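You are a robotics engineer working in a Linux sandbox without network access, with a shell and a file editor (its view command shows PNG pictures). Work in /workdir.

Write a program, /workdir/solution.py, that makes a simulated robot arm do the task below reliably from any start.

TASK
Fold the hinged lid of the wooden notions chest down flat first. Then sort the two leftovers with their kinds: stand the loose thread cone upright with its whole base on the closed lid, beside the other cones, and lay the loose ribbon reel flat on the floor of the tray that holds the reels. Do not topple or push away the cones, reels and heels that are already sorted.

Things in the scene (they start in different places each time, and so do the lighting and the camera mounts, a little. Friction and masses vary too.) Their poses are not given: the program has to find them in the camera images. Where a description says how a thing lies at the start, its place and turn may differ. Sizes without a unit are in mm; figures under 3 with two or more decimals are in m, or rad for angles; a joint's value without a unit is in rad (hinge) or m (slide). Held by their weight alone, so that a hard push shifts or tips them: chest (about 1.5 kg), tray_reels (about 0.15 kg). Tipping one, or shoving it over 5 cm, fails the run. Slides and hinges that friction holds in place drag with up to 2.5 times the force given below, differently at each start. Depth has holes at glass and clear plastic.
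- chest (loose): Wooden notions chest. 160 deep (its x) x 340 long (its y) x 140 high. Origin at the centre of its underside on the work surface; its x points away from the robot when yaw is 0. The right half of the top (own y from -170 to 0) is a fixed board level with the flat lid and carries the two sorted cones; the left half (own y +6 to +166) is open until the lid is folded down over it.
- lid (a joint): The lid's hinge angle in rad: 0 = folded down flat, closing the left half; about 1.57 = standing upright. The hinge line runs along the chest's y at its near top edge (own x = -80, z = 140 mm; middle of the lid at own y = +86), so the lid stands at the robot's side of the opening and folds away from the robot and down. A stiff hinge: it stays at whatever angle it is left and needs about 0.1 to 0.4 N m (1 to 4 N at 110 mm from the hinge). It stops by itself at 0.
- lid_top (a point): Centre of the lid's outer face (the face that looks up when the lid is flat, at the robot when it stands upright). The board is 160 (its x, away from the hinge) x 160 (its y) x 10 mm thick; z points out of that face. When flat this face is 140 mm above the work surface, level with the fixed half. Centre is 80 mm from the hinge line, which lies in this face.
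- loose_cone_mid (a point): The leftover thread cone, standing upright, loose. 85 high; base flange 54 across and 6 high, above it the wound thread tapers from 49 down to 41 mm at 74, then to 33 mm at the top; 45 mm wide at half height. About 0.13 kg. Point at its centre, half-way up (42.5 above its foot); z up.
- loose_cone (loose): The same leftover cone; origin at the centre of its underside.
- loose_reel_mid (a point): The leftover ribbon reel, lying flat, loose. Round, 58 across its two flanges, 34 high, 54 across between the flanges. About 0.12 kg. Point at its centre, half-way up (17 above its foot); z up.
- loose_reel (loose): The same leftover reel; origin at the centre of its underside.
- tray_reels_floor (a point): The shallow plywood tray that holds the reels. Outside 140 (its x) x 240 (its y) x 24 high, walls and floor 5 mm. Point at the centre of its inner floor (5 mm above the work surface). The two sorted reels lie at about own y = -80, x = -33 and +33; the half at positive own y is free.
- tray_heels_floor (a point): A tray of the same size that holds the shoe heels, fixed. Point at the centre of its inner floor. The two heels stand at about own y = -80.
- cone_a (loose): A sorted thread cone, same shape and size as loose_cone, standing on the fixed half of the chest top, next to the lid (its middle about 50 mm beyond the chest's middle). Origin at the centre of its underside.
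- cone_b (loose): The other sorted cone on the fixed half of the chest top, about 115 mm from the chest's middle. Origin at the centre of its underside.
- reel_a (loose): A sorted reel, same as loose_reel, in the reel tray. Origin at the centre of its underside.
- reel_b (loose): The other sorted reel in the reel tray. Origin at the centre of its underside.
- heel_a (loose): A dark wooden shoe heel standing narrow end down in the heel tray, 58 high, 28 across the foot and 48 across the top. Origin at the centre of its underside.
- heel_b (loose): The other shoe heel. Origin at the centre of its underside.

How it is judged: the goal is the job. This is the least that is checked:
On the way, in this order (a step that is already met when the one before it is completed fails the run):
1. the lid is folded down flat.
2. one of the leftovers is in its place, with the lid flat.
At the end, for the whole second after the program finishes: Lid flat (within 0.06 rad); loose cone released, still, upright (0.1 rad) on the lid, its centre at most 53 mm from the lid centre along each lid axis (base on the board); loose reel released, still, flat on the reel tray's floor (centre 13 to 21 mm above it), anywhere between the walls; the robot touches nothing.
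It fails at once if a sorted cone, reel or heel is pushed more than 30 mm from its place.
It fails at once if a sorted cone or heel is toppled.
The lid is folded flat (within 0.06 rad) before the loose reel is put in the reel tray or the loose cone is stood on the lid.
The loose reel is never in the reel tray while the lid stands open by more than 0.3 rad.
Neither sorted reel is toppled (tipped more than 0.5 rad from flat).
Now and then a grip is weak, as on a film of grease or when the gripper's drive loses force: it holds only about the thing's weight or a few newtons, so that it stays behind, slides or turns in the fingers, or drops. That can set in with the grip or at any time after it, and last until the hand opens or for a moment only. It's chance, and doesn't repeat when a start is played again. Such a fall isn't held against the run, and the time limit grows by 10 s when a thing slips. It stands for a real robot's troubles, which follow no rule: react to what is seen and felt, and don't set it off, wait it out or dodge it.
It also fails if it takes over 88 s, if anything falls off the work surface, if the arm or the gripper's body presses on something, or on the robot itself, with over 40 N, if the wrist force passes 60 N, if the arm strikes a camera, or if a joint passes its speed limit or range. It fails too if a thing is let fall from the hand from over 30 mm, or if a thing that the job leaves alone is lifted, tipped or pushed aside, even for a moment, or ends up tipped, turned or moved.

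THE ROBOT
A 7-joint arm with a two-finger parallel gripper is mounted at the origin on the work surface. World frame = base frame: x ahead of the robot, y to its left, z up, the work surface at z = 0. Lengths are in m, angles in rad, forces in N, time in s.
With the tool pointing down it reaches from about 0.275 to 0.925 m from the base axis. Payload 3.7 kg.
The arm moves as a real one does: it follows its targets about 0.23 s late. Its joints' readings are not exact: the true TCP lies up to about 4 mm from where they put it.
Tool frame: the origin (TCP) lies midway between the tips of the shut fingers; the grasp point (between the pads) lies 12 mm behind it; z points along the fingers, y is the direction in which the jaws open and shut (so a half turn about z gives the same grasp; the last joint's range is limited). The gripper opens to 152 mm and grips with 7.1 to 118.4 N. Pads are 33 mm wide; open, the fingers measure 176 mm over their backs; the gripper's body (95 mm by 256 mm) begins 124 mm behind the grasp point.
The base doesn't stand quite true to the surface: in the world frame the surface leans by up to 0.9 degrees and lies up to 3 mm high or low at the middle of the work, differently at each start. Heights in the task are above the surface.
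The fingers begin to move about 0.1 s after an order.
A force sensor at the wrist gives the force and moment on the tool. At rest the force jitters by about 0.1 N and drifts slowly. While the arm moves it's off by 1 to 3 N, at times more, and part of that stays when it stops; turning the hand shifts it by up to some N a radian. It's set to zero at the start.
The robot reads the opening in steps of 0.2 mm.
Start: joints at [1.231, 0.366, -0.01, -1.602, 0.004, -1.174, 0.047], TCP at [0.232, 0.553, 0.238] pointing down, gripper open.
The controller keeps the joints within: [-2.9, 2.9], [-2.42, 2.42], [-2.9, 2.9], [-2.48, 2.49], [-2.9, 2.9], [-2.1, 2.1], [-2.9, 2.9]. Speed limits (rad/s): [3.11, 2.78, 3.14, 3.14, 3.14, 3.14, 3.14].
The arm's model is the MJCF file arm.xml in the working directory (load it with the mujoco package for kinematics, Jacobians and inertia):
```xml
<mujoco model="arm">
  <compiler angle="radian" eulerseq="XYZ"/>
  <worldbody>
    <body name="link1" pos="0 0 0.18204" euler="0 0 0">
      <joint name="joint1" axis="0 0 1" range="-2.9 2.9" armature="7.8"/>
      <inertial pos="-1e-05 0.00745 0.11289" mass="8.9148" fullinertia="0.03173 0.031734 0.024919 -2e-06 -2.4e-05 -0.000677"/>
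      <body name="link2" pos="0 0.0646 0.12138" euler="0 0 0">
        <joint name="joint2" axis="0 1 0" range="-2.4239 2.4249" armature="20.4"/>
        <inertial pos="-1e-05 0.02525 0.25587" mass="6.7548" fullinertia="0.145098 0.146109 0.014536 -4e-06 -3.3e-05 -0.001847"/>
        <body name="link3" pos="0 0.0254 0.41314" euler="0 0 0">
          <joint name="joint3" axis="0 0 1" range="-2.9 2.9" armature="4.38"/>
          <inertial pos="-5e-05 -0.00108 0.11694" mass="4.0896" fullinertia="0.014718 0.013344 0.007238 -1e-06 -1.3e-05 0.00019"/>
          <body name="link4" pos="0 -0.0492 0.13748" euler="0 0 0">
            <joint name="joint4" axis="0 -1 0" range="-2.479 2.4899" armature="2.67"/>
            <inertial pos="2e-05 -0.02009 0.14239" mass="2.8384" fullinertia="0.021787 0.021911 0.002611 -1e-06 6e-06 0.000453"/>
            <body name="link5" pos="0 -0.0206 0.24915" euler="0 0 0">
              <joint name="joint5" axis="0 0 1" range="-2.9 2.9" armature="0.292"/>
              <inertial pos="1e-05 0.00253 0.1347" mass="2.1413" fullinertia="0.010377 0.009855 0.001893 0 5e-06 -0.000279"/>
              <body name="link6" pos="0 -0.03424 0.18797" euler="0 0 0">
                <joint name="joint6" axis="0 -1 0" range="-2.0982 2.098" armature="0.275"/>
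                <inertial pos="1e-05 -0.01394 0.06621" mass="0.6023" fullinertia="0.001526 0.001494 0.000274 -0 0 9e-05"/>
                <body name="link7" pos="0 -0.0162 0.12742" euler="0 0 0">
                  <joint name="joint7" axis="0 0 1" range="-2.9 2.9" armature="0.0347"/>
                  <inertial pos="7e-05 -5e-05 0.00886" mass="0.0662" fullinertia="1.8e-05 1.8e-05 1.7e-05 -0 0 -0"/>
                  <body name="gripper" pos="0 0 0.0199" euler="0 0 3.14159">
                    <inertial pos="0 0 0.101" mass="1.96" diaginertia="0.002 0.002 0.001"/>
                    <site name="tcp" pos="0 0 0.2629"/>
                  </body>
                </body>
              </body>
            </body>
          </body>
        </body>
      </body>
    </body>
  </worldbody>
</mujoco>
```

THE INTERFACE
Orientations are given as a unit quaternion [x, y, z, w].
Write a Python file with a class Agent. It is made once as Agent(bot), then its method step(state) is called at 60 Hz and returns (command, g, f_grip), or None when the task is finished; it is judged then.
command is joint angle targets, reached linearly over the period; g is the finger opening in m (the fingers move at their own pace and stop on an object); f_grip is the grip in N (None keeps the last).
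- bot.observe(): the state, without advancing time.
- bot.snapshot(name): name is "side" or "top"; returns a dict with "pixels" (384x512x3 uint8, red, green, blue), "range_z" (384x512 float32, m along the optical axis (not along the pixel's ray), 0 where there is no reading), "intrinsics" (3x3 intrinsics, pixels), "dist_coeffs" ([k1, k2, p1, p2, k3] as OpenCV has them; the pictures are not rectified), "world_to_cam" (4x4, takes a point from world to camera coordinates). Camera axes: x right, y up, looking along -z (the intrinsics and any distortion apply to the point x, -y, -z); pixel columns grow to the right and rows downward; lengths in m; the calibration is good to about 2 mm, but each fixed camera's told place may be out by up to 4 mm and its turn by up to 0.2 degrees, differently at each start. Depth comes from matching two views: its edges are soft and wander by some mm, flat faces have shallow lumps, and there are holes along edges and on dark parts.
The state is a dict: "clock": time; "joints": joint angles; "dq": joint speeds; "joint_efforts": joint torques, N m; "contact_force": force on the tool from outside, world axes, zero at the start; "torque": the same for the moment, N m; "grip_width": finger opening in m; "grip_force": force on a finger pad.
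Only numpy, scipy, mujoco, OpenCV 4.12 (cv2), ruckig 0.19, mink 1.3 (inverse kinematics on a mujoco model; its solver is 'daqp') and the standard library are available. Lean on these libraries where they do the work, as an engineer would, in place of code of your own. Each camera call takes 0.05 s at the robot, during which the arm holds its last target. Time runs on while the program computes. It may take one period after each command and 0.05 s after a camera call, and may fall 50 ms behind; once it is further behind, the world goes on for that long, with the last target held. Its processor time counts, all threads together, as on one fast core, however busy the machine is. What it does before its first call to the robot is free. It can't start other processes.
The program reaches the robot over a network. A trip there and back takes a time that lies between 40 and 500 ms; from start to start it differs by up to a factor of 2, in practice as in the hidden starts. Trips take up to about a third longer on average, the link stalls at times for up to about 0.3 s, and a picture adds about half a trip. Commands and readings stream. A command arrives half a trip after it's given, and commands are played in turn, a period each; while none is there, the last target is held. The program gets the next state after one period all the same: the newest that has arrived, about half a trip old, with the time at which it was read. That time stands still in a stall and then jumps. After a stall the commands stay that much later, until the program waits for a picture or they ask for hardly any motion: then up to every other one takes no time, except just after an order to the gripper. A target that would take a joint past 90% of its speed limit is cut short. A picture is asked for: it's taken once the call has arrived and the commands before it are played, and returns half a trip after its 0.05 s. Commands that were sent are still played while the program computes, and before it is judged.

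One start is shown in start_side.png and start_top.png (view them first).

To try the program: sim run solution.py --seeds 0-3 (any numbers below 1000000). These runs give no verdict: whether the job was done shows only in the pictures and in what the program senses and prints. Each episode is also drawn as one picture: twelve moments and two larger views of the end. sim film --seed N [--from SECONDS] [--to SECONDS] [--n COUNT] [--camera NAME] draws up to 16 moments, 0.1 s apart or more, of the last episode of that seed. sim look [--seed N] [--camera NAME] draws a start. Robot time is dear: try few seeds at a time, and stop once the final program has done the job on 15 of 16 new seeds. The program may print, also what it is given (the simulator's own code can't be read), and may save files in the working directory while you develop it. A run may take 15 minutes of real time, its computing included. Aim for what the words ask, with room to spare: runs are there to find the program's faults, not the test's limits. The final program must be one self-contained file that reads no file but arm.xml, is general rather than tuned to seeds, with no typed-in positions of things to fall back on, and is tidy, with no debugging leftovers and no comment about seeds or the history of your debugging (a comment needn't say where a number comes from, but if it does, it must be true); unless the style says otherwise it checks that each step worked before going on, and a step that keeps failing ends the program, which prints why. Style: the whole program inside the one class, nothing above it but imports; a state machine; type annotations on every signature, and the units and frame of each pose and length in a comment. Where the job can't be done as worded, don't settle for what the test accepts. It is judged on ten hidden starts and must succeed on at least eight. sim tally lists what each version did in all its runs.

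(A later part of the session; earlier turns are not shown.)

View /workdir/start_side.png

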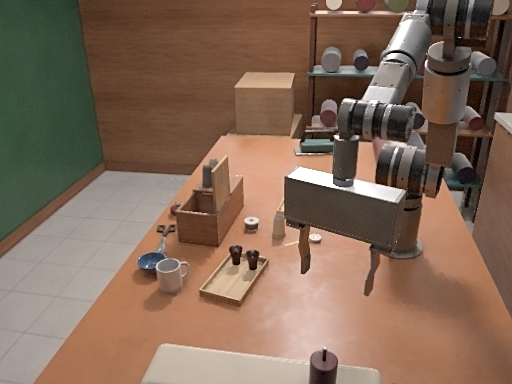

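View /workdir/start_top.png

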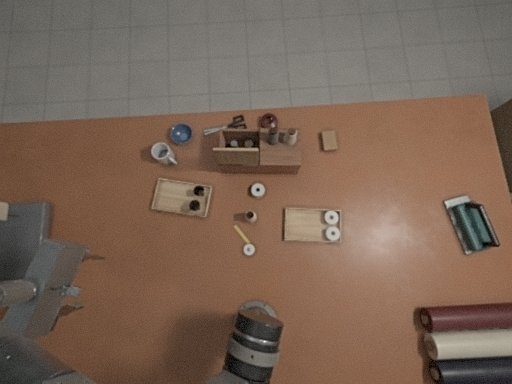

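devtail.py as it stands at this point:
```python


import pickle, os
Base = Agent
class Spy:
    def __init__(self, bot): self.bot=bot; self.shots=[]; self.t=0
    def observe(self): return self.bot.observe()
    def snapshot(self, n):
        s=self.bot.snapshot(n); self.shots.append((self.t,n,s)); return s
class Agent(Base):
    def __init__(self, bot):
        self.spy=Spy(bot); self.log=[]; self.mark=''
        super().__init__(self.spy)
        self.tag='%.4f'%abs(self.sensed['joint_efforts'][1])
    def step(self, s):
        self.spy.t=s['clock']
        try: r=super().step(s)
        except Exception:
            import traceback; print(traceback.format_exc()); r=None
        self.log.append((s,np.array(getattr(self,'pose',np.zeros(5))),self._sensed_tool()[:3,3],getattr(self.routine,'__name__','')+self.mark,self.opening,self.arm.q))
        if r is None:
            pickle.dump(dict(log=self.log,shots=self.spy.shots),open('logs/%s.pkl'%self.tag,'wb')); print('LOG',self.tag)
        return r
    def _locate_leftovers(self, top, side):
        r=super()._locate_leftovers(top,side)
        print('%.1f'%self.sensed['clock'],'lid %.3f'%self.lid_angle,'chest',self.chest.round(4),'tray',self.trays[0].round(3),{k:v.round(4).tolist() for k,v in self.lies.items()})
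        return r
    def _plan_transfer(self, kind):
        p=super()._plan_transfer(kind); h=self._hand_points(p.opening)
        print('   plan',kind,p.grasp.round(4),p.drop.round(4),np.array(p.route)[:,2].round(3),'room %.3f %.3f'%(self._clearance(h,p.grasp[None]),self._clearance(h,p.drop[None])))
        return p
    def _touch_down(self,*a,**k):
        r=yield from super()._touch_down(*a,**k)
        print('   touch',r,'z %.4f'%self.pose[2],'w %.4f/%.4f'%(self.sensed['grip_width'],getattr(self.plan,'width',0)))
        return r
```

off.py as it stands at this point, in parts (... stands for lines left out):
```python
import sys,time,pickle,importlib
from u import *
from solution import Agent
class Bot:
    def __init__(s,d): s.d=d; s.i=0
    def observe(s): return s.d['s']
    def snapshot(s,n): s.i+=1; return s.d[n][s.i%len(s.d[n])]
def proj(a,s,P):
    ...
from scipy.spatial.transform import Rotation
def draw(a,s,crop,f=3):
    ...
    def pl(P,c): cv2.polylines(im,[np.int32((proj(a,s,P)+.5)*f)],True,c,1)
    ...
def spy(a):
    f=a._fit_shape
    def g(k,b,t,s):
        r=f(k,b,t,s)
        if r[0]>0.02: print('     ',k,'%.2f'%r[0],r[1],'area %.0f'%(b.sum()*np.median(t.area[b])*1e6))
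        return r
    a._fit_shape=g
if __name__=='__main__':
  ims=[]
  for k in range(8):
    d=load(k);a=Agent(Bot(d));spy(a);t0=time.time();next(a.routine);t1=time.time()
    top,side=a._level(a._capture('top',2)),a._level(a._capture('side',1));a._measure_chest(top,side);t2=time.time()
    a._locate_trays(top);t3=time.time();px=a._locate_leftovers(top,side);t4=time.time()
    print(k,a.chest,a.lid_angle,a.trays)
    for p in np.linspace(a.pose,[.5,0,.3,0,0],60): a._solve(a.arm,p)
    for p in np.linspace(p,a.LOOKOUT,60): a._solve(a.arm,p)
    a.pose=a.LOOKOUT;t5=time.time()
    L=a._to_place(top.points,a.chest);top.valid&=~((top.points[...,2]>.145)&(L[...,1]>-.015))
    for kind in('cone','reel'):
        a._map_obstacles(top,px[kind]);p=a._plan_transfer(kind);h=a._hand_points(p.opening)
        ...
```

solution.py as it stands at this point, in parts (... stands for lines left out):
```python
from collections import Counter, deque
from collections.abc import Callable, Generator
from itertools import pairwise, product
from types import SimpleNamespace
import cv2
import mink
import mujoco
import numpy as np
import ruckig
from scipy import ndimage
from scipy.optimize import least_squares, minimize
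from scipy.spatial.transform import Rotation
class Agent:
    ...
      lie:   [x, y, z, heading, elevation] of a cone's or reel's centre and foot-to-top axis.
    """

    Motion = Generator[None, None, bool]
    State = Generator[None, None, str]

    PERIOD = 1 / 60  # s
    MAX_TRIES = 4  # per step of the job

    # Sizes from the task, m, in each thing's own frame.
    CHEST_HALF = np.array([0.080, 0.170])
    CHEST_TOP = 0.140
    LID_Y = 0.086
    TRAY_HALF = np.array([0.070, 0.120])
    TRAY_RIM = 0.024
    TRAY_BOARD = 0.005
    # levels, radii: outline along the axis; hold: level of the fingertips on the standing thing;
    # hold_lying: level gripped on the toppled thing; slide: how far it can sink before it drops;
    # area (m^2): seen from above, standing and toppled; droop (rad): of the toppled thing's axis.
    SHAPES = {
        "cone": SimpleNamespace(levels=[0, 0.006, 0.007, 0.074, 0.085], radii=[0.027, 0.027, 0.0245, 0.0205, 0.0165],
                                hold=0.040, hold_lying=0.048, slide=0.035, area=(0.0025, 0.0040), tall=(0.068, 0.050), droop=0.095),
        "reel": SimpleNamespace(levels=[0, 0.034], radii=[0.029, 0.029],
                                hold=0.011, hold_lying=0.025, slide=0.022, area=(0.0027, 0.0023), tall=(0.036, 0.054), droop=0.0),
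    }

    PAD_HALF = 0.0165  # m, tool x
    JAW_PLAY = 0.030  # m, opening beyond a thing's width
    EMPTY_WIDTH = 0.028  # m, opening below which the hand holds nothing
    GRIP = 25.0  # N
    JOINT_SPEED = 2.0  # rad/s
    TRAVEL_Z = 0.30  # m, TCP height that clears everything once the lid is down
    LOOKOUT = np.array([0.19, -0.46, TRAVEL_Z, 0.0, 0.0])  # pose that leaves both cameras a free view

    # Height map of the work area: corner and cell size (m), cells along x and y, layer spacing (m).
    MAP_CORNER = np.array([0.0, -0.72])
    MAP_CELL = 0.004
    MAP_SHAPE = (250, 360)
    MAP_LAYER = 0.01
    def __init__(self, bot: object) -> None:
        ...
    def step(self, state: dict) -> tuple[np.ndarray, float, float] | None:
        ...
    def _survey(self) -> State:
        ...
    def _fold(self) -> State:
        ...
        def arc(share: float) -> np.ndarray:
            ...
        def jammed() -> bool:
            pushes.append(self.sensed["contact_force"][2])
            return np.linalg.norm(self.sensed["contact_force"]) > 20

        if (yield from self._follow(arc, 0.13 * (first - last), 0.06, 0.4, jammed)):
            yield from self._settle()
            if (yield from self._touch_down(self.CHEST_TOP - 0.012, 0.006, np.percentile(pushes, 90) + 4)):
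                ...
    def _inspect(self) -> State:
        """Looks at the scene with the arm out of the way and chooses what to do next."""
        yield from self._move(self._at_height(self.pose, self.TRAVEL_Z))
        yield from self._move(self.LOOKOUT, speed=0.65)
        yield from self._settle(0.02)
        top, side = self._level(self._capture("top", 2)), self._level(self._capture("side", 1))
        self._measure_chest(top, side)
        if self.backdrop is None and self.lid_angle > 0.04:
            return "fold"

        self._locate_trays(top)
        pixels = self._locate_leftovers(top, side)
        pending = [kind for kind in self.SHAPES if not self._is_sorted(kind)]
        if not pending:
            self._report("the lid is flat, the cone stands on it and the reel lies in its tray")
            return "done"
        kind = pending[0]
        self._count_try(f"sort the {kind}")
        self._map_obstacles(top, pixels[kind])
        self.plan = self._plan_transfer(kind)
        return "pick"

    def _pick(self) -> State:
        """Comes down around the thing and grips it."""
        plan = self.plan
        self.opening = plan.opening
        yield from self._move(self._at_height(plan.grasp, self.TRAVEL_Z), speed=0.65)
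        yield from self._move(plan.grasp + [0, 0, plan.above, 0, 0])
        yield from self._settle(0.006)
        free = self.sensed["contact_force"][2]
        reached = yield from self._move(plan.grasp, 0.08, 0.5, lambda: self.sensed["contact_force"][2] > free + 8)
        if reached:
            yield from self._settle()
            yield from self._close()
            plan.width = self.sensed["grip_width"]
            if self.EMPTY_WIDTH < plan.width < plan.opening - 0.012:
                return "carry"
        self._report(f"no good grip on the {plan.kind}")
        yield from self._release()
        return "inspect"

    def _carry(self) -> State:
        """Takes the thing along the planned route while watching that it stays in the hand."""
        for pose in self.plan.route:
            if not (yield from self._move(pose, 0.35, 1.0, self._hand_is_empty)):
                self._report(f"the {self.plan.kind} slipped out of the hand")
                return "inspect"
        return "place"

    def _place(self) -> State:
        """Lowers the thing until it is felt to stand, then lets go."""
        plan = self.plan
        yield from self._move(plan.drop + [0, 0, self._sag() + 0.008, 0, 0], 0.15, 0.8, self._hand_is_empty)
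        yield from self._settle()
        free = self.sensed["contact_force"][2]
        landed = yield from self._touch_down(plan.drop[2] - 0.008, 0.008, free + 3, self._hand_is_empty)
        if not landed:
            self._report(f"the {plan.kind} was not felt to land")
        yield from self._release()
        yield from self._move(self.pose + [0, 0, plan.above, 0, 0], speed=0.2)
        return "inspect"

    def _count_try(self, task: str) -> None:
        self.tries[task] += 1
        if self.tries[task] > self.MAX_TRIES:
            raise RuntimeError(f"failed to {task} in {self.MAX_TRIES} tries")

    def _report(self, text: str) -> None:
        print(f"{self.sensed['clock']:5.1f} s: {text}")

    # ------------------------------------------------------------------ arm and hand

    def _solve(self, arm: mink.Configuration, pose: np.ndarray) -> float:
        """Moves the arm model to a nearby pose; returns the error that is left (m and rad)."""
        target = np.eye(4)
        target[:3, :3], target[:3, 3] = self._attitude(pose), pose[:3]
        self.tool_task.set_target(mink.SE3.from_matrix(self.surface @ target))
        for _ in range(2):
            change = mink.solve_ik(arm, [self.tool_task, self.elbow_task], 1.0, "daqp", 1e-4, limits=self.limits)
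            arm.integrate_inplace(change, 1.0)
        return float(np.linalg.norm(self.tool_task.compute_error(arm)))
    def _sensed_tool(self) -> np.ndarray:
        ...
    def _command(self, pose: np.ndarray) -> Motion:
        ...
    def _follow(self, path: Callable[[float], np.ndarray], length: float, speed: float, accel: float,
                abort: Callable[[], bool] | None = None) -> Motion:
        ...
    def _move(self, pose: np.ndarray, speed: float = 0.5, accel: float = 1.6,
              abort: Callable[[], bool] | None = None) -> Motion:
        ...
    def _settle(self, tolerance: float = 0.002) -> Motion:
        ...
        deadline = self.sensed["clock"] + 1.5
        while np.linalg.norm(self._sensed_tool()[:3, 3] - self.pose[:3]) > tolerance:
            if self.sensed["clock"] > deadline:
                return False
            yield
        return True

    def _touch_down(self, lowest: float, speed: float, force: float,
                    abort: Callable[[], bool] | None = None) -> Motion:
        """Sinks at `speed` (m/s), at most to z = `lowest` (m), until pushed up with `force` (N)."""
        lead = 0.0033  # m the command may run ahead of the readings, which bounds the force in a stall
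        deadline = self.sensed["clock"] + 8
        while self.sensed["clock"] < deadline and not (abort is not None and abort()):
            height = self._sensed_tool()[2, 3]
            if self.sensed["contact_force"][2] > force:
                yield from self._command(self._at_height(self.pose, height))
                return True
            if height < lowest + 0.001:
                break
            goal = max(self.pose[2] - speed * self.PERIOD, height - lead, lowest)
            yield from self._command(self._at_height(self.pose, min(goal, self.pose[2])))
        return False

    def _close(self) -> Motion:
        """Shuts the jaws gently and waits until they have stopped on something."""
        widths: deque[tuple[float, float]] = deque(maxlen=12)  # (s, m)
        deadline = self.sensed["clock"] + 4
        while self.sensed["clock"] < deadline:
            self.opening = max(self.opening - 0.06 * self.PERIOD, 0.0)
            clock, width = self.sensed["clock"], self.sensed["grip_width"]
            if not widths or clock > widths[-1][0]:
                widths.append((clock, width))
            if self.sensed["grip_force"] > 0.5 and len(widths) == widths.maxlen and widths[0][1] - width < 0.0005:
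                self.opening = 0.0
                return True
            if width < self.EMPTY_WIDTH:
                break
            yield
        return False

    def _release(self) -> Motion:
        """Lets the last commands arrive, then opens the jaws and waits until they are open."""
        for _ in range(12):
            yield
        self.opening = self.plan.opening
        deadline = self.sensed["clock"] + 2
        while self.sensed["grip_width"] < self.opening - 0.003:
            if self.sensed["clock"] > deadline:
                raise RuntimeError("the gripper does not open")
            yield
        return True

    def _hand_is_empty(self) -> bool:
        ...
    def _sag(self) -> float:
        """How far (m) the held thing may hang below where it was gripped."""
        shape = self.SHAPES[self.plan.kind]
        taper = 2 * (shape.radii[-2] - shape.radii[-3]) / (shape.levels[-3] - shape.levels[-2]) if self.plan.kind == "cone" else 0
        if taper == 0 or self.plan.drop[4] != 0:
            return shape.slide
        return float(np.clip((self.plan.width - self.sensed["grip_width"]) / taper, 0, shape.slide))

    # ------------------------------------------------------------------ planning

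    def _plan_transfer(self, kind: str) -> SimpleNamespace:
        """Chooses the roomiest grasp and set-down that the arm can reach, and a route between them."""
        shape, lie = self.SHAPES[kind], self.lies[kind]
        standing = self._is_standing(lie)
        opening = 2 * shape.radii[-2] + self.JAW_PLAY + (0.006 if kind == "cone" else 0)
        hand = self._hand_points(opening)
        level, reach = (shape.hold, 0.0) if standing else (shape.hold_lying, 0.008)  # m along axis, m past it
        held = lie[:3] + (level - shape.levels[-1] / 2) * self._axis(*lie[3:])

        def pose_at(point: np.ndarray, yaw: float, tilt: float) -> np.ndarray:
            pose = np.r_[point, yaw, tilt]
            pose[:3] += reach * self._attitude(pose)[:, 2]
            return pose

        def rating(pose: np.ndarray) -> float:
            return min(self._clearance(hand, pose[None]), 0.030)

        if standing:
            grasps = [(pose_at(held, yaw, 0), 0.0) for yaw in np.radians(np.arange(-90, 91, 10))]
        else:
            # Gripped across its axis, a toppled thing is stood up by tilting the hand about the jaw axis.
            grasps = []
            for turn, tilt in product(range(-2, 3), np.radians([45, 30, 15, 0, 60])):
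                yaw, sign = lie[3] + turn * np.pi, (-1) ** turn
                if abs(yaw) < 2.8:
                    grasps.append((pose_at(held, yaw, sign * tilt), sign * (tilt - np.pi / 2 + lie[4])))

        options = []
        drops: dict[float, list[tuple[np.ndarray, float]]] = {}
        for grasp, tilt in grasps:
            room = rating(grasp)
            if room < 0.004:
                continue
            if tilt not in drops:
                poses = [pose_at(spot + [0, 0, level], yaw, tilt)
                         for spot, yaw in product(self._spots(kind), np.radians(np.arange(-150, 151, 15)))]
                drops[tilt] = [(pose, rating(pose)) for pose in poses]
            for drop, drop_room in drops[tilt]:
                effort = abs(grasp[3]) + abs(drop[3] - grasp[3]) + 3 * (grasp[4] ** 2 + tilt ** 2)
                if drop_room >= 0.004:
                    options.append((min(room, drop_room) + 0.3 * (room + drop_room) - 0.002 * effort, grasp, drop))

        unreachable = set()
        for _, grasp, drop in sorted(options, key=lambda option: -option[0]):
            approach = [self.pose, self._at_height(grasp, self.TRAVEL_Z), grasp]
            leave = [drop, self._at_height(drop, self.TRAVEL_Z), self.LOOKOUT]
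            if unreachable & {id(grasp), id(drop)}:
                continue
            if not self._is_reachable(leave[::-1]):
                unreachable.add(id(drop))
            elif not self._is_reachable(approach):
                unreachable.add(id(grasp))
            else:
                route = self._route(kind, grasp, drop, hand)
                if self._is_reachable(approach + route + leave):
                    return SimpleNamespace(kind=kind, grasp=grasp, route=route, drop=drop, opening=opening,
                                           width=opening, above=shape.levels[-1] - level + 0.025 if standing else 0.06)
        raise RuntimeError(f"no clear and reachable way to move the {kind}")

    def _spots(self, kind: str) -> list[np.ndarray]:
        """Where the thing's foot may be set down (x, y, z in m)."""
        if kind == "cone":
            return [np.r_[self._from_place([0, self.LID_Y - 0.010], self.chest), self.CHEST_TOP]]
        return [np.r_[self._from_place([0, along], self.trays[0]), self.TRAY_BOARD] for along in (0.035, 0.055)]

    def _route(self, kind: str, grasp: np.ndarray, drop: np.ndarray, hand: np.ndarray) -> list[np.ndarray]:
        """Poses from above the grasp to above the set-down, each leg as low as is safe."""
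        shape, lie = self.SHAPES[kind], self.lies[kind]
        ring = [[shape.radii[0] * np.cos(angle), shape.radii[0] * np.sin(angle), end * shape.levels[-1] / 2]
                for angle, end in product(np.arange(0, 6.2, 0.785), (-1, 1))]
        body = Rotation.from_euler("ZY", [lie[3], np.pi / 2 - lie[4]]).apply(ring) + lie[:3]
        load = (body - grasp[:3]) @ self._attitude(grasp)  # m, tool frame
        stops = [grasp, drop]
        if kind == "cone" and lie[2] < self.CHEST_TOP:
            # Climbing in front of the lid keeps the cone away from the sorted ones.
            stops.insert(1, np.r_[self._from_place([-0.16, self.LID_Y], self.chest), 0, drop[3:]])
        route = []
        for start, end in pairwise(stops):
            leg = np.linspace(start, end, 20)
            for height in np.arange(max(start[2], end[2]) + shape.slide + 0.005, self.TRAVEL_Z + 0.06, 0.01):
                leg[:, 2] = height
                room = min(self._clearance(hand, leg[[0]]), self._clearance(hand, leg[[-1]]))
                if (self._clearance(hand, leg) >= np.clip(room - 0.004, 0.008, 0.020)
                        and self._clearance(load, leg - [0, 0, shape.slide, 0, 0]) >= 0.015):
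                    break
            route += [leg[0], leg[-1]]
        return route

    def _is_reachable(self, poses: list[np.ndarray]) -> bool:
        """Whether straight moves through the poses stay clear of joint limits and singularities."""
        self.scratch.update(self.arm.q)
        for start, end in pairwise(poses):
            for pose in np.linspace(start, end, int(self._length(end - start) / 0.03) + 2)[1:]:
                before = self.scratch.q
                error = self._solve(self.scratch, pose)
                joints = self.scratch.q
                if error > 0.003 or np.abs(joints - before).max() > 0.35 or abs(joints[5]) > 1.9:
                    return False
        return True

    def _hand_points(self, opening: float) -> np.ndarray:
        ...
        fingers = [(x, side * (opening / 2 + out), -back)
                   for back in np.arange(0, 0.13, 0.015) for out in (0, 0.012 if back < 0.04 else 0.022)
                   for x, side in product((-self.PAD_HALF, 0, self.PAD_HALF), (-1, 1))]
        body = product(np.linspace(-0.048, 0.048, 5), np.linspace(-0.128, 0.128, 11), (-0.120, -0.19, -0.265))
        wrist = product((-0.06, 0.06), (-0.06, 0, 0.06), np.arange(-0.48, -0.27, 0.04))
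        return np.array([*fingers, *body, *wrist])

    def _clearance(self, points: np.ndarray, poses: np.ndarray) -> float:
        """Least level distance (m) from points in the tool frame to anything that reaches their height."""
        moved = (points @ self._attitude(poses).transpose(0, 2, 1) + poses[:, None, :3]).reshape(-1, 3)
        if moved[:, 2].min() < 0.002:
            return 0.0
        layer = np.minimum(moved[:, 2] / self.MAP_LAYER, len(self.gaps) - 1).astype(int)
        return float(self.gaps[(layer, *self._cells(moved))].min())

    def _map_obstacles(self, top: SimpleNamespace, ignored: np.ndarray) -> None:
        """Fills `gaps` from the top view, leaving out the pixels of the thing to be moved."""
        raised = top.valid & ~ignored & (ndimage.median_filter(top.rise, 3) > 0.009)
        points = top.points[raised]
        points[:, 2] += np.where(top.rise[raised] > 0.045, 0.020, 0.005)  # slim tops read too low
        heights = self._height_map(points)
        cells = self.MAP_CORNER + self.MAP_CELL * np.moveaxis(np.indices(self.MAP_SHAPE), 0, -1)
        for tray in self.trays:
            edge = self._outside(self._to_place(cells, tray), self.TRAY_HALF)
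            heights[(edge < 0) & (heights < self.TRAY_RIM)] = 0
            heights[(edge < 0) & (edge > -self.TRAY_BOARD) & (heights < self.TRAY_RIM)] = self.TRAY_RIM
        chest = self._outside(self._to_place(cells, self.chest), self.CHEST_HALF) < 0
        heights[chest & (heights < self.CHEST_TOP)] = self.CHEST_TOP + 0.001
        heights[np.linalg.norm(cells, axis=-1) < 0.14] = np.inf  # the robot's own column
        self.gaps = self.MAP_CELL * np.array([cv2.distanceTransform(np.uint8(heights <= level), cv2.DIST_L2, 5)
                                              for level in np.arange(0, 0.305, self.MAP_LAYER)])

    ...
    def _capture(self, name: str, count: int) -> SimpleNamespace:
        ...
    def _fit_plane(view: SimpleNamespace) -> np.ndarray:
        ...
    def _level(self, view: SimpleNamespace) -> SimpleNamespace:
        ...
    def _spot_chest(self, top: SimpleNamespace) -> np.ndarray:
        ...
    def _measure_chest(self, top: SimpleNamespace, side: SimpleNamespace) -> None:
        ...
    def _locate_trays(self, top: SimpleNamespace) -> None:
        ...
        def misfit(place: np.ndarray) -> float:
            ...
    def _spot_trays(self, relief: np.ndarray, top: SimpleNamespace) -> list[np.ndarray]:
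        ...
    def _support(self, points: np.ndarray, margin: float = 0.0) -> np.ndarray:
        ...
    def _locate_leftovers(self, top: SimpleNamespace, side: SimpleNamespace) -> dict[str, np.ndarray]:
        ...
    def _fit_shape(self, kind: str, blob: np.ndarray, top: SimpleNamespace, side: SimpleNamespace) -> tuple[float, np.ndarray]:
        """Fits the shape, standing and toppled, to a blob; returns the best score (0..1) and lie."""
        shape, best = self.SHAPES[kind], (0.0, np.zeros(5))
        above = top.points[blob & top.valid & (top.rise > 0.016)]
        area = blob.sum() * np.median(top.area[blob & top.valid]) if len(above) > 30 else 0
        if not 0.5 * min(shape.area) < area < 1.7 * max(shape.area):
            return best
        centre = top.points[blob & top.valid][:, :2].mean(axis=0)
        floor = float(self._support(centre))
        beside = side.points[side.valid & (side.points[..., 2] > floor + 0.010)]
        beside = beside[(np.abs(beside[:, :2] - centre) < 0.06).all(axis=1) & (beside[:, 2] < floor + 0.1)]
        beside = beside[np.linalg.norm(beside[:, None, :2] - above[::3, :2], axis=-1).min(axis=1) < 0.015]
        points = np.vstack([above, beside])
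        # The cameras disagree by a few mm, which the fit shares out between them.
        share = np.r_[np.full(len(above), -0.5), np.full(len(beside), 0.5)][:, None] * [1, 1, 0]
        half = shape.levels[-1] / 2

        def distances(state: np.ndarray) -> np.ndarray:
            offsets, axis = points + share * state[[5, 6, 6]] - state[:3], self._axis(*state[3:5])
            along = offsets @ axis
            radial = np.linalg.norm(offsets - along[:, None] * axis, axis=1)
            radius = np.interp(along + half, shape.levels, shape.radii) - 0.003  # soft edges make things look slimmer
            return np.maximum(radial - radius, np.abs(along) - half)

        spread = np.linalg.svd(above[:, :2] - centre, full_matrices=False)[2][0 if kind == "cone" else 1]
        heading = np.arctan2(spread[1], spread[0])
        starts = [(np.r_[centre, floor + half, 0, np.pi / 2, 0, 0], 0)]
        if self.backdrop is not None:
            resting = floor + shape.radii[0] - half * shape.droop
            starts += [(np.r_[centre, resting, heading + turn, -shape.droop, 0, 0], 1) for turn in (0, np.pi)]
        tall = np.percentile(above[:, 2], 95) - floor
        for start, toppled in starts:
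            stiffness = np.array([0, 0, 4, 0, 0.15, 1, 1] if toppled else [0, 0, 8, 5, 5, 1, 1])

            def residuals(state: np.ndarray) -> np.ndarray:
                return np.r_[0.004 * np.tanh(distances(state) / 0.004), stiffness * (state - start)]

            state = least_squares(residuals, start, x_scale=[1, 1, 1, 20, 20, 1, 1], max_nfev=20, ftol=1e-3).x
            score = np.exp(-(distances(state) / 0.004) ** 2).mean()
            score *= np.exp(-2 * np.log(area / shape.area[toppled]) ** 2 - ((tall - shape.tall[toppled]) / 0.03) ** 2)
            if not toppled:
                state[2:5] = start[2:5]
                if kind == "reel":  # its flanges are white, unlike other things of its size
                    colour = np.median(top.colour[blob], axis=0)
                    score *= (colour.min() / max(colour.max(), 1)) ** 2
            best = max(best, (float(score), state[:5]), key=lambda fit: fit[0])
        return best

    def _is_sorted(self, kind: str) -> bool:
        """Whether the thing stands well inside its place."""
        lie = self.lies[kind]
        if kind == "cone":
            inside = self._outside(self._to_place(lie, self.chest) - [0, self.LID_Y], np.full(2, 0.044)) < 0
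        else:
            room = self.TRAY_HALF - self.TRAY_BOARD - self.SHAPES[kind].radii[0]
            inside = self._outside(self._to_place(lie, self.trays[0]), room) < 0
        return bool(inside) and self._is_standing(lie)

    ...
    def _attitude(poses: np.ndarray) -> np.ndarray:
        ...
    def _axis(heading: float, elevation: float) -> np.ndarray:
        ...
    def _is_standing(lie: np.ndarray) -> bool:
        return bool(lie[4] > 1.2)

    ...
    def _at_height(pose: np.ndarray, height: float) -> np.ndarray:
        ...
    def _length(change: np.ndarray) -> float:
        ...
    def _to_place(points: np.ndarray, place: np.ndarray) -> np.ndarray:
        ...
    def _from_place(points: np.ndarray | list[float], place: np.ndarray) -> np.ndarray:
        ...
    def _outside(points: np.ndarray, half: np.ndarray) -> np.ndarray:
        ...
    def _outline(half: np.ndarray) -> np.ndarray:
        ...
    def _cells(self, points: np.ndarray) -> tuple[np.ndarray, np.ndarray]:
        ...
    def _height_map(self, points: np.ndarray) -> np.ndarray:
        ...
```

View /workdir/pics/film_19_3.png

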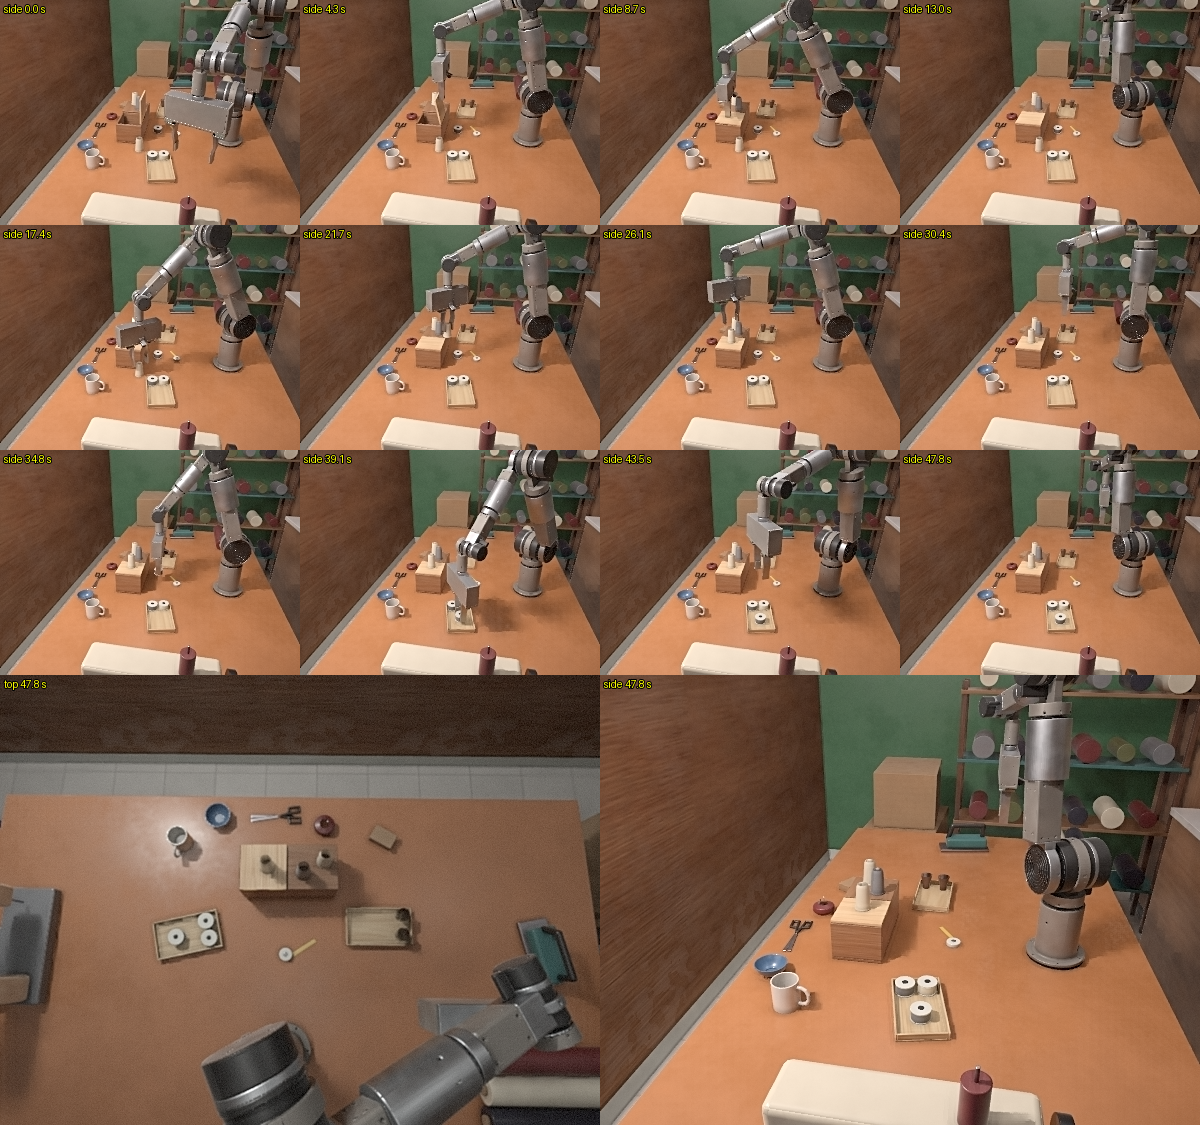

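```bash
cd /workdir; python - <<'E'
s=open('solution.py').read()
def rep(a,b):
    global s
    assert s.count(a)==1,a
    s=s.replace(a,b)
def between(a,b,new):
    global s
    i=s.index(a);j=s.index(b,i);s=s[:i]+new+s[j:]
rep("MAX_TRIES = 4 ","MAX_TRIES = 5 ")
between("    # levels, radii","    PAD_HALF",'''    # levels, radii (m): outline along the axis, from the foot
    # hold (m): level gripped, standing and toppled; opening (m): of the jaws around it
    # slide (m): how far it can sink before it drops; taper: jaw travel per m that it sinks
    # area (m^2), tall (m): as the top camera sees it, standing and toppled
    # droop (rad): of its axis when it lies on its side
    SHAPES = {
        "cone": SimpleNamespace(levels=[0, 0.006, 0.007, 0.074, 0.085], radii=[0.027, 0.027, 0.0245, 0.0205, 0.0165],
                                hold=(0.043, 0.048), opening=0.078, slide=0.035, taper=0.118,
                                area=(0.0025, 0.0040), tall=(0.068, 0.050), droop=0.095),
        "reel": SimpleNamespace(levels=[0, 0.034], radii=[0.029, 0.029],
                                hold=(0.011, 0.025), opening=0.086, slide=0.022, taper=0.0,
                                area=(0.0027, 0.0023), tall=(0.036, 0.054), droop=0.0),
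    }

''')
rep("    JAW_PLAY = 0.030  # m, opening beyond a thing's width\n","")
rep("self._touch_down(self.CHEST_TOP - 0.012, 0.006, np.percentile(pushes, 90) + 4)","self._touch_down(self.CHEST_TOP, np.percentile(pushes, 90) + 4)")
between("        self._locate_trays(top)\n        pixels","    def _count_try",'''        self._locate_trays(top)
        before = dict(self.lies)
        pixels = self._locate_leftovers(top, side)
        pending = [kind for kind in self.SHAPES if not self._is_sorted(kind)]
        if not pending:
            self._report("the lid is flat, the cone stands on it and the reel lies in its tray")
            return "done"
        kind = pending[0]
        if not self._is_standing(self.lies[kind]) and np.linalg.norm(self.lies[kind][:2] - before[kind][:2]) > 0.005:
            self._count_try(f"see the toppled {kind} at rest")
            yield from self._pause(0.5)
            return "inspect"
        self._count_try(f"sort the {kind}")
        self._map_obstacles(top, pixels[kind])
        self.plan = self._plan_transfer(kind)
        return "pick"

    def _pick(self) -> State:
        """Comes down around the thing and grips it, a second time if the grip feels weak."""
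        plan = self.plan
        self.opening = plan.shape.opening
        yield from self._move(self._at_height(plan.grasp, self.TRAVEL_Z), speed=0.65)
        yield from self._move(plan.grasp + [0, 0, plan.above, 0, 0])
        yield from self._settle(0.006)
        free = self.sensed["contact_force"][2]
        if (yield from self._move(plan.grasp, 0.08, 0.5, lambda: self.sensed["contact_force"][2] > free + 8)):
            yield from self._settle()
            for _ in range(2):
                closed = yield from self._close()
                plan.width = self.sensed["grip_width"]
                if closed and plan.width < plan.shape.opening - 0.012 and not self._is_slipping():
                    return "carry"
                yield from self._release()
        self._report(f"no good grip on the {plan.kind}")
        return "inspect"

    def _carry(self) -> State:
        """Takes the thing along its route; if it slips, sets it down on the way for a new grip."""
        plan = self.plan
        for pose in plan.route:
            if (yield from self._move(pose, 0.35, 1.0, self._is_slipping)):
                continue
            landing = self._landing()
            if landing is not None and not self._hand_is_empty():
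                self._report(f"the {plan.kind} is slipping, setting it down")
                plan.drop = landing
                break
            if not (yield from self._move(pose, 0.2, 0.5, self._hand_is_empty)):
                self._report(f"the {plan.kind} slipped out of the hand")
                return "inspect"
        return "place"

    def _place(self) -> State:
        """Lowers the thing until it is felt to stand, then lets go."""
        plan = self.plan
        above = self._at_height(plan.drop, min(self.pose[2], plan.drop[2] + self._sag() + 0.007))
        if (yield from self._move(above, 0.25, 0.8, self._hand_is_empty)):
            yield from self._settle()
        if not (yield from self._touch_down(plan.drop[2], self.sensed["contact_force"][2] + 3, self._hand_is_empty)):
            self._report(f"the {plan.kind} was not felt to land")
        if not self._hand_is_empty():
            yield from self._release()
        yield from self._move(self.pose + [0, 0, plan.above, 0, 0], speed=0.2)
        return "inspect"

''')
between("    def _touch_down","    def _close",'''    def _pause(self, seconds: float) -> Motion:
        for _ in range(round(seconds / self.PERIOD)):
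            yield
        return True

    def _touch_down(self, expected: float, force: float, abort: Callable[[], bool] | None = None) -> Motion:
        """Sinks until the tool is pushed up with `force` (N), which should be near z = `expected` (m)."""
        lowest = expected - 0.010
        deadline = self.sensed["clock"] + 10
        while self.sensed["clock"] < deadline and not (abort is not None and abort()):
            height = self._sensed_tool()[2, 3]
            if self.sensed["contact_force"][2] > force:
                yield from self._command(self._at_height(self.pose, height + 0.0005))
                return True
            if height < lowest + 0.001:
                break
            speed = 0.008 if height > expected + 0.006 else 0.0045  # m/s
            # The command stays close to the readings, which bounds the force when the link stalls.
            goal = max(self.pose[2] - speed * self.PERIOD, height - 0.42 * speed, lowest)
            yield from self._command(self._at_height(self.pose, min(goal, self.pose[2])))
        return False

''')
rep("""        for _ in range(12):
            yield
        self.opening = self.plan.opening
""","""        yield from self._pause(0.2)
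        self.opening = self.plan.shape.opening
""")
between("    def _sag","    # ------------------------------------------------------------------ planning",'''    def _is_slipping(self) -> bool:
        """Whether the pads have lost their force or the jaws have closed further since the grip."""
        return self.sensed["grip_force"] < 0.4 * self.GRIP or self.sensed["grip_width"] < self.plan.width - 0.001

    def _sag(self) -> float:
        """How far (m) the held thing may hang below where it was gripped; a taper tells, if upright."""
        plan = self.plan
        if not plan.shape.taper or plan.drop[4] != 0:
            return plan.shape.slide
        if self._is_slipping():
            return plan.shape.slide
        return max(plan.width - self.sensed["grip_width"], 0.0) / plan.shape.taper

''')
between("    def _plan_transfer","    def _spots",'''    def _plan_transfer(self, kind: str) -> SimpleNamespace:
        """Chooses the roomiest grasp and set-down that the arm can reach, and a route between them."""
        shape, lie = self.SHAPES[kind], self.lies[kind]
        hand = self._hand_points(shape.opening)
        standing = lie[4] > 1.35
        level = shape.hold[0 if standing else 1]
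        held = lie[:3] + (level - shape.levels[-1] / 2) * self._axis(*lie[3:])

        def rated_pose(point: np.ndarray, yaw: float, tilt: float, reach: float) -> tuple[np.ndarray, float]:
            """The pose with the fingertips `reach` (m) past a point, and the room (m) around the hand."""
            pose = np.r_[point, yaw, tilt]
            pose[:3] += reach * self._attitude(pose)[:, 2]
            return pose, min(self._clearance(hand, pose[None]), 0.030)

        # Each way to grip: yaw and tilt at the grasp, tilt at the set-down (rad), reach (m).
        if standing:
            ways = [(yaw, 0.0, 0.0, 0.0) for yaw in np.radians(np.arange(-90, 91, 10))]
        else:
            # Gripped across its axis, a toppled thing is stood up by tilting the hand about the jaw axis.
            ways = [(lie[3] + turn * np.pi, (-1) ** turn * tilt, (-1) ** turn * (tilt - np.pi / 2 + lie[4]), reach)
                    for turn, tilt, reach in product(range(-2, 3), np.radians([0, 15, 30, 45, 60]), (0.008, 0.0))
                    if abs(lie[3] + turn * np.pi) < 2.8]

        options = []
        drops: dict[tuple[float, float], list[tuple[np.ndarray, float]]] = {}
        for yaw, tilt, end_tilt, reach in ways:
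            grasp, room = rated_pose(held, yaw, tilt, reach)
            if room < 0.004:
                continue
            if (end_tilt, reach) not in drops:
                drops[end_tilt, reach] = [rated_pose(spot + [0, 0, level], end_yaw, end_tilt, reach) for spot, end_yaw
                                          in product(self._spots(kind), np.radians(np.arange(-150, 151, 15)))]
            for drop, end_room in drops[end_tilt, reach]:
                effort = abs(yaw) + abs(drop[3] - yaw) + 3 * (tilt ** 2 + end_tilt ** 2)
                if end_room >= 0.004:
                    options.append((min(room, end_room) + 0.3 * (room + end_room) + 2 * reach - 0.002 * effort, grasp, drop))

        reachable: dict[bytes, bool] = {}
        for _, grasp, drop in sorted(options, key=lambda option: -option[0]):
            approach, leave = ([self.LOOKOUT, self._at_height(pose, self.TRAVEL_Z), pose] for pose in (grasp, drop))
            for poses in (approach, leave):
                if poses[-1].tobytes() not in reachable:
                    reachable[poses[-1].tobytes()] = self._is_reachable(poses)
            if not (reachable[grasp.tobytes()] and reachable[drop.tobytes()]):
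                continue
            plan = SimpleNamespace(kind=kind, shape=shape, grasp=grasp, drop=drop, hand=hand,
                                   load=self._load_points(kind, grasp), width=shape.opening,
                                   above=shape.levels[-1] - level + 0.025 if standing else 0.06)
            plan.route = self._route(plan)
            if self._is_reachable(approach + plan.route + leave[::-1]):
                return plan
        raise RuntimeError(f"no clear and reachable way to move the {kind}")

''')
between("    def _route","    def _is_reachable",'''    def _route(self, plan: SimpleNamespace) -> list[np.ndarray]:
        """Poses from above the grasp to above the set-down: around things rather than over them."""
        start, goal, last_leg = plan.grasp, plan.drop, []
        if plan.kind == "cone" and self._support(start) < self.CHEST_TOP:
            # Climbing in front of the lid keeps the cone away from the sorted ones.
            goal = np.r_[self._from_place([-0.16, self.LID_Y], self.chest), start[2], plan.drop[3:]]
            last_leg = self._lowest_path(plan, [goal, plan.drop], np.inf)
        route = self._lowest_path(plan, [start, goal], np.inf)
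        across = np.r_[self._axis(np.arctan2(*(goal - start)[1::-1]) + np.pi / 2, 0), 0, 0]
        for aside, share in product((0.07, -0.07, 0.13, -0.13), (0.5, 1.0, 0.0)):
            detour = start + share * (goal - start) + aside * across
            if np.hypot(*detour[:2]) > 0.32:
                route = self._lowest_path(plan, [start, detour, goal], route[0][2] - 0.015) or route
        return route + last_leg

    def _lowest_path(self, plan: SimpleNamespace, stops: list[np.ndarray], limit: float) -> list[np.ndarray]:
        """The stops raised to the lowest height that clears everything; none if that is over `limit` (m)."""
        path = np.vstack([np.linspace(start, end, int(self._length(end - start) / 0.02) + 2) for start, end in pairwise(stops)])
        for height in np.arange(path[:, 2].max() + plan.shape.slide + 0.005, self.TRAVEL_Z + 0.06, 0.01):
            if height > limit:
                return []
            path[:, 2] = height
            room = self._clearance(plan.hand, path[[0, -1]])
            if (self._clearance(plan.load, path - [0, 0, plan.shape.slide, 0, 0]) >= 0.015
                    and self._clearance(plan.hand, path) >= np.clip(room - 0.004, 0.008, 0.020)):
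                break
        return [self._at_height(stop, path[0, 2]) for stop in stops]

    def _landing(self) -> np.ndarray | None:
        """The pose that sets the held thing down straight below, if there is room down there."""
        plan = self.plan
        if np.allclose(self.pose[:2], plan.grasp[:2], atol=0.002):
            return self._at_height(self.pose, plan.grasp[2])
        floor = float(self._support(self.pose))
        landing = self._at_height(self.pose, floor - (plan.load @ self._attitude(self.pose).T)[:, 2].min())
        room = self._clearance(np.vstack([plan.hand, plan.load]), landing[None] + [0, 0, 0.003, 0, 0])
        return landing if floor < self.CHEST_TOP and room > 0.012 else None

''')
rep("    def _clearance(",'''    def _load_points(self, kind: str, grasp: np.ndarray) -> np.ndarray:
        """Points (m, tool frame) on both ends of the thing once it is gripped."""
        shape, lie = self.SHAPES[kind], self.lies[kind]
        rims = [shape.radii[end] * self._axis(angle, 0) + [0, 0, shape.levels[end] - shape.levels[-1] / 2]
                for angle, end in product(np.radians(np.arange(0, 360, 30)), (0, -1))]
        points = Rotation.from_euler("ZY", [lie[3], np.pi / 2 - lie[4]]).apply(rims) + lie[:3]
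        return (points - grasp[:3]) @ self._attitude(grasp)

    def _clearance(''')
rep("= self.CHEST_TOP + 0.001","= self.CHEST_TOP - 0.001")
between("        spread = np.linalg.svd","    def _is_sorted",'''        # Each guess: the lie, how firmly its z, heading and elevation are kept, and the looks expected of it.
        tall = np.percentile(above[:, 2], 95) - floor
        guesses = [([floor + half, 0, np.pi / 2], [8, 5, 5], shape.area[0], shape.tall[0])]
        if self.backdrop is not None:
            spread = np.linalg.svd(above[:, :2] - centre, full_matrices=False)[2][0 if kind == "cone" else 1]
            resting = floor + shape.radii[0] - half * shape.droop
            guesses += [([resting, np.arctan2(*(sign * spread)[::-1]), -shape.droop], [2, 0, 0.1], shape.area[1], shape.tall[1])
                        for sign in (1, -1)]
            if kind == "reel":  # propped up on a rim or on another reel
                slope = np.linalg.lstsq(np.c_[above[:, :2], np.ones(len(above))], above[:, 2], rcond=None)[0]
                guesses.append(([np.median(above[:, 2]) - half, np.arctan2(-slope[1], -slope[0]), 1.2], [0.5, 0, 0.02],
                                shape.area[0], max(tall, shape.tall[0] + 0.018)))
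        for index, (guess, firmness, expected_area, expected_tall) in enumerate(guesses):
            start, stiffness = np.r_[centre, guess, 0, 0], np.r_[0, 0, firmness, 1, 1]

            def residuals(state: np.ndarray) -> np.ndarray:
                return np.r_[0.004 * np.tanh(distances(state) / 0.004), stiffness * (state - start)]

            state = least_squares(residuals, start, x_scale=[1, 1, 1, 20, 20, 1, 1], max_nfev=20, ftol=1e-3).x
            score = np.exp(-(distances(state) / 0.004) ** 2).mean()
            score *= np.exp(-2 * np.log(area / expected_area) ** 2 - ((tall - expected_tall) / 0.03) ** 2)
            if index == 0:
                state[2:5] = guess
            if kind == "reel" and self.backdrop is None:  # its white flange tells it from other things of its size
                colour = np.median(top.colour[blob], axis=0)
                score *= (colour.min() / max(colour.max(), 1)) ** 2
            best = max(best, (float(score), state[:5]), key=lambda fit: fit[0])
        return best

''')
rep("self.SHAPES[kind].radii[0]\n            inside = self._outside(self._to_place(lie, self.trays[0]), room) < 0","self.SHAPES[kind].radii[0]\n            inside = self._outside(self._to_place(lie, self.trays[0]), room) < 0.004")
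rep("return bool(lie[4] > 1.2)",'"""Whether the lie came from the guess that the thing stands square on its support."""\n        return bool(lie[4] == np.pi / 2)')
rep("""        if not plan.shape.taper or plan.drop[4] != 0:
            return plan.shape.slide
        if self._is_slipping():
            return plan.shape.slide
        return max(plan.width - self.sensed["grip_width"], 0.0) / plan.shape.taper
""","""        if plan.shape.taper and plan.drop[4] == 0 and not self._is_slipping():
            return max(plan.width - self.sensed["grip_width"], 0.0) / plan.shape.taper
        return plan.shape.slide
""")
open('solution.py','w').write(s)
E
sed -i 's/h=self._hand_points(p.opening)/h=p.hand/; s/h=a._hand_points(p.opening)/h=p.hand/' devtail.py off.py
OMP_NUM_THREADS=1 python off.py | grep -v '^      '
cat > t2.py <<'E'
from off import *
rng=np.random.default_rng(0)
for k in (0,1,3,6):
    d=load(k);a=Agent(Bot(d));next(a.routine)
    top,side=a._level(a._capture('top',2)),a._level(a._capture('side',1));a._locate_trays(top);px=a._locate_leftovers(top,side)
    for p in np.linspace(a.pose,[.5,0,.3,0,0],60): a._solve(a.arm,p)
    for p in np.linspace(p,a.LOOKOUT,60): a._solve(a.arm,p)
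    a.pose=a.LOOKOUT
    L=a._to_place(top.points,a.chest);top.valid&=~((top.points[...,2]>.145)&(L[...,1]>-.015))
    a._map_obstacles(top,px['cone'])
    for where,z in(((-.15,.086),0),((-.22,.05),0),((0,.086),.14)):
      out=[]
      for hd in range(-180,180,30):
        a.lies['cone']=np.r_[a._from_place(where,a.chest),z+.023,np.radians(hd),-.095];t=time.time()
        try: p=a._plan_transfer('cone');out.append('%d,%d>%d,%d(%.1f)'%(*np.degrees([*p.grasp[3:],*p.drop[3:]]).round(),time.time()-t))
        except RuntimeError: out.append('FAIL(%.1f)'%(time.time()-t))
      print(k,where,*out)
E
OMP_NUM_THREADS=1 python t2.py
```

```text
0 [ 0.6656  0.0822 -0.1245] 1.406742314344977 [array([ 0.4971, -0.4592,  0.0716]), array([ 0.5399,  0.4746, -0.4095])]
   cone [ 0.5211 -0.1822  0.043   0.      0.    ] [0.675  0.1576 0.183  0.     0.    ] [0.133 0.133 0.223 0.223] 0.05036279559135437 0.052000001072883606
   reel [0.4932 0.0491 0.011  0.     0.    ] [ 0.4946 -0.4243  0.016   0.      0.    ] [0.063 0.063 0.063] 0.028787601739168167 0.024000000208616257
   times [0.2657 0.0809 0.362  0.1127 0.0942 0.4502]
1 [ 0.6244 -0.015   0.0271] 1.5575797183510218 [array([0.3971, 0.3659, 0.2366]), array([ 0.4363, -0.3454,  0.0026])]
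   cone [ 0.5396  0.2182  0.043  -0.8727  0.    ] [ 0.6223  0.061   0.183  -0.7854  0.    ] [0.083 0.083 0.083 0.223 0.223] 0.03437519818544388 0.052000001072883606
   reel [ 0.461  -0.0165  0.011   0.      0.    ] [0.3889 0.4    0.016  0.2618 0.    ] [0.083 0.083] 0.036000002175569534 0.02800000086426735
   times [0.2176 0.1101 0.3663 0.1653 0.0846 0.4536]
2 [0.6628 0.0008 0.1342] 1.4655443023273318 [array([ 0.5383,  0.4429, -0.0233]), array([ 0.5346, -0.3696,  0.1946])]
   cone [0.5115 0.0193 0.043  0.     0.    ] [0.6526 0.0761 0.183  0.     0.    ] [0.083 0.083 0.223 0.223] 0.04400000348687172 0.04400000348687172
   reel [ 0.4701 -0.1628  0.011   0.      0.    ] [0.5392 0.4779 0.016  0.     0.    ] [0.083 0.083 0.083] 0.040787599980831146 0.024000000208616257
   times [0.23   0.0902 0.3527 0.1618 0.0827 0.4243]
3 [ 0.7078 -0.0035 -0.1514] 1.6031280240049146 [array([ 0.541 , -0.3674, -0.1654]), array([0.5334, 0.3472, 0.1984])]
   cone [0.5675 0.114  0.043  0.     0.    ] [0.7193 0.0716 0.183  0.     0.    ] [0.083 0.083 0.223 0.223] 0.052000001072883606 0.052000001072883606
   reel [ 0.5419 -0.1804  0.011   0.6981  0.    ] [ 0.5467 -0.3329  0.016   0.2618  0.    ] [0.063 0.063] 0.014387601055204868 0.024787601083517075
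   times [0.2439 0.1252 0.3834 0.1269 0.0874 0.373 ]
4 [ 0.7014 -0.1262 -0.1359] 1.489561945462866 [array([ 0.4812, -0.4105, -0.2267]), array([0.5904, 0.3905, 0.2846])]
   cone [ 0.5595 -0.0159  0.043   0.      0.    ] [ 0.7117 -0.0509  0.183   0.      0.    ] [0.083 0.083 0.223 0.223] 0.040787599980831146 0.052787601947784424
   reel [ 0.4821  0.0446  0.011  -0.1745  0.    ] [ 0.489  -0.3764  0.016  -0.2618  0.    ] [0.063 0.063] 0.041575197130441666 0.026362799108028412
   times [0.2534 0.1112 0.4901 0.2353 0.117  0.4707]
5 [ 0.6864  0.0673 -0.0427] 1.6226956294279222 [array([ 0.403 , -0.3415,  0.1464]), array([0.439 , 0.4154, 0.0533])]
   cone [ 0.5285 -0.0449  0.043   0.      0.    ] [0.6897 0.1433 0.183  0.     0.    ] [0.133 0.133 0.223 0.223] 0.0560000017285347 0.06078759953379631
   reel [0.511  0.2117 0.011  0.     0.    ] [ 0.3979 -0.3069  0.016   0.      0.    ] [0.063 0.063] 0.03200000151991844 0.024000000208616257
   times [0.1988 0.0887 0.3532 0.1296 0.0866 0.3962]
6 [ 0.6341 -0.0669 -0.0727] 1.4808610906524242 [array([ 0.4295, -0.259 ,  0.162 ]), array([0.4885, 0.2817, 0.0589])]
   cone [0.4552 0.0601 0.043  0.     0.    ] [0.6396 0.0089 0.183  0.     0.    ] [0.083 0.083 0.223 0.223] 0.036787599325180054 0.051150400191545486
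   reel [ 0.4692 -0.044   0.011   0.      0.    ] [ 0.4239 -0.2245  0.016   0.      0.    ] [0.063 0.063] 0.020000001415610313 0.024000000208616257
   times [0.1924 0.0973 0.4469 0.2339 0.1226 0.4495]
7 [ 0.6696  0.0501 -0.089 ] 1.6073110519508198 [array([0.5066, 0.4402, 0.0297]), array([ 0.5092, -0.4593, -0.2066])]
   cone [0.4382 0.0392 0.043  0.     0.    ] [0.6764 0.1258 0.183  0.     0.    ] [0.083 0.083 0.223 0.223] 0.1255751997232437 0.05515040084719658
   reel [ 0.4416 -0.1561  0.011  -0.1745  0.    ] [ 0.5056  0.4752  0.016  -0.2618  0.    ] [0.083 0.083 0.083] 0.07115039229393005 0.024000000208616257
   times [0.1936 0.0958 0.4226 0.1828 0.1035 0.4515]
0 (-0.15, 0.086) 0,-15>150,80(1.1) 30,-15>105,80(2.9) 60,0>150,95(0.4) 90,0>150,95(0.4) 120,0>150,95(0.3) FAIL(0.0) FAIL(0.2) FAIL(0.3) FAIL(0.5) -90,-60>-90,35(0.2) -60,-45>90,50(0.5) 150,60>120,-35(1.4)
0 (-0.22, 0.05) 0,-15>150,80(0.6) 30,-15>150,80(1.0) 60,-30>90,65(0.3) -90,30>-90,-65(0.4) 120,0>150,95(0.5) 150,-15>150,80(0.4) 0,30>-45,-65(1.0) FAIL(0.5) FAIL(1.1) 90,60>90,-35(0.5) 120,60>120,-35(0.9) -30,-15>150,80(4.1)
0 (0, 0.086) 0,-30>90,65(1.5) 30,-15>150,80(0.6) 60,-30>90,65(0.5) -90,30>-90,-65(0.3) 120,-15>150,80(0.5) 150,-15>150,80(1.7) FAIL(4.2) 30,15>45,-80(7.1) 60,15>45,-80(8.3) -90,-60>-90,35(0.3) -60,-60>-60,35(0.3) -30,-60>-60,35(0.4)
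1 (-0.15, 0.086) 0,-15>90,80(0.6) 30,0>105,95(0.5) 60,0>105,95(0.4) 90,0>105,95(0.4) 120,0>105,95(0.3) FAIL(0.0) FAIL(0.2) FAIL(0.8) FAIL(0.7) -90,0>135,95(0.8) 120,60>120,-35(0.5) -30,-15>90,80(3.3)
1 (-0.22, 0.05) 0,-15>90,80(0.9) FAIL(0.0) FAIL(0.0) FAIL(0.0) 120,0>105,95(0.7) 150,-15>105,80(1.0) 0,30>-75,-65(0.6) FAIL(0.0) FAIL(0.0) 90,60>90,-35(0.6) 120,60>120,-35(0.9) -30,0>105,95(4.7)
1 (0, 0.086) 0,-30>90,65(0.9) 30,-15>90,80(0.3) 60,-15>90,80(0.2) 90,-15>90,80(0.2) 120,-15>120,80(0.3) -30,30>-75,-65(0.3) FAIL(3.3) -150,-15>-150,80(6.7) 60,30>-75,-65(1.1) -90,-60>-90,35(0.2) -60,-60>-60,35(0.2) -30,-45>75,50(0.6)
3 (-0.15, 0.086) 0,-15>105,80(1.0) 30,-45>90,50(0.6) FAIL(0.3) FAIL(0.3) FAIL(0.3) FAIL(0.3) FAIL(0.1) FAIL(0.4) FAIL(0.4) -90,-60>-90,35(0.2) -60,-45>90,50(0.5) -30,-30>90,65(0.4)
3 (-0.22, 0.05) 0,-15>105,80(0.6) 30,-30>90,65(0.4) 60,-45>90,50(0.5) 90,-15>105,80(0.5) FAIL(0.6) 150,-15>135,80(1.0) 0,30>-60,-65(1.6) FAIL(0.7) FAIL(0.8) -90,-60>-90,35(0.4) -60,-45>90,50(0.8) -30,-15>105,80(2.1)
3 (0, 0.086) 0,-30>90,65(0.8) 30,-15>105,80(0.3) 60,-15>105,80(0.3) -90,30>-90,-65(0.2) 120,-15>120,80(0.3) 150,-15>150,80(1.0) FAIL(4.7) 30,15>30,-80(6.9) 60,15>15,-80(1.2) -90,-60>-90,35(0.2) -60,-60>-75,35(0.3) -30,-60>-75,35(0.4)
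6 (-0.15, 0.086) FAIL(0.0) 30,-30>75,65(0.3) 60,0>105,95(0.2) 90,0>105,95(0.2) FAIL(0.0) FAIL(0.0) FAIL(0.0) FAIL(1.0) FAIL(0.8) -90,-60>-90,35(0.2) -60,-30>75,65(0.8) FAIL(3.1)
6 (-0.22, 0.05) 0,-15>90,80(0.4) FAIL(0.0) FAIL(0.0) FAIL(0.0) 120,0>105,95(0.5) 150,-15>105,80(0.9) FAIL(0.2) FAIL(0.0) FAIL(0.0) 90,60>90,-35(0.4) -60,-15>90,80(1.9) -30,-15>90,80(0.6)
6 (0, 0.086) 0,-30>75,65(0.7) 30,-15>90,80(0.3) 60,-30>75,65(0.2) 90,-15>90,80(0.2) 120,-15>120,80(0.3) 150,-15>135,80(2.1) FAIL(3.0) FAIL(6.4) 60,30>-75,-65(1.1) -90,-60>-90,35(0.2) -60,-60>-60,35(0.2) -30,-30>75,65(1.0)
```

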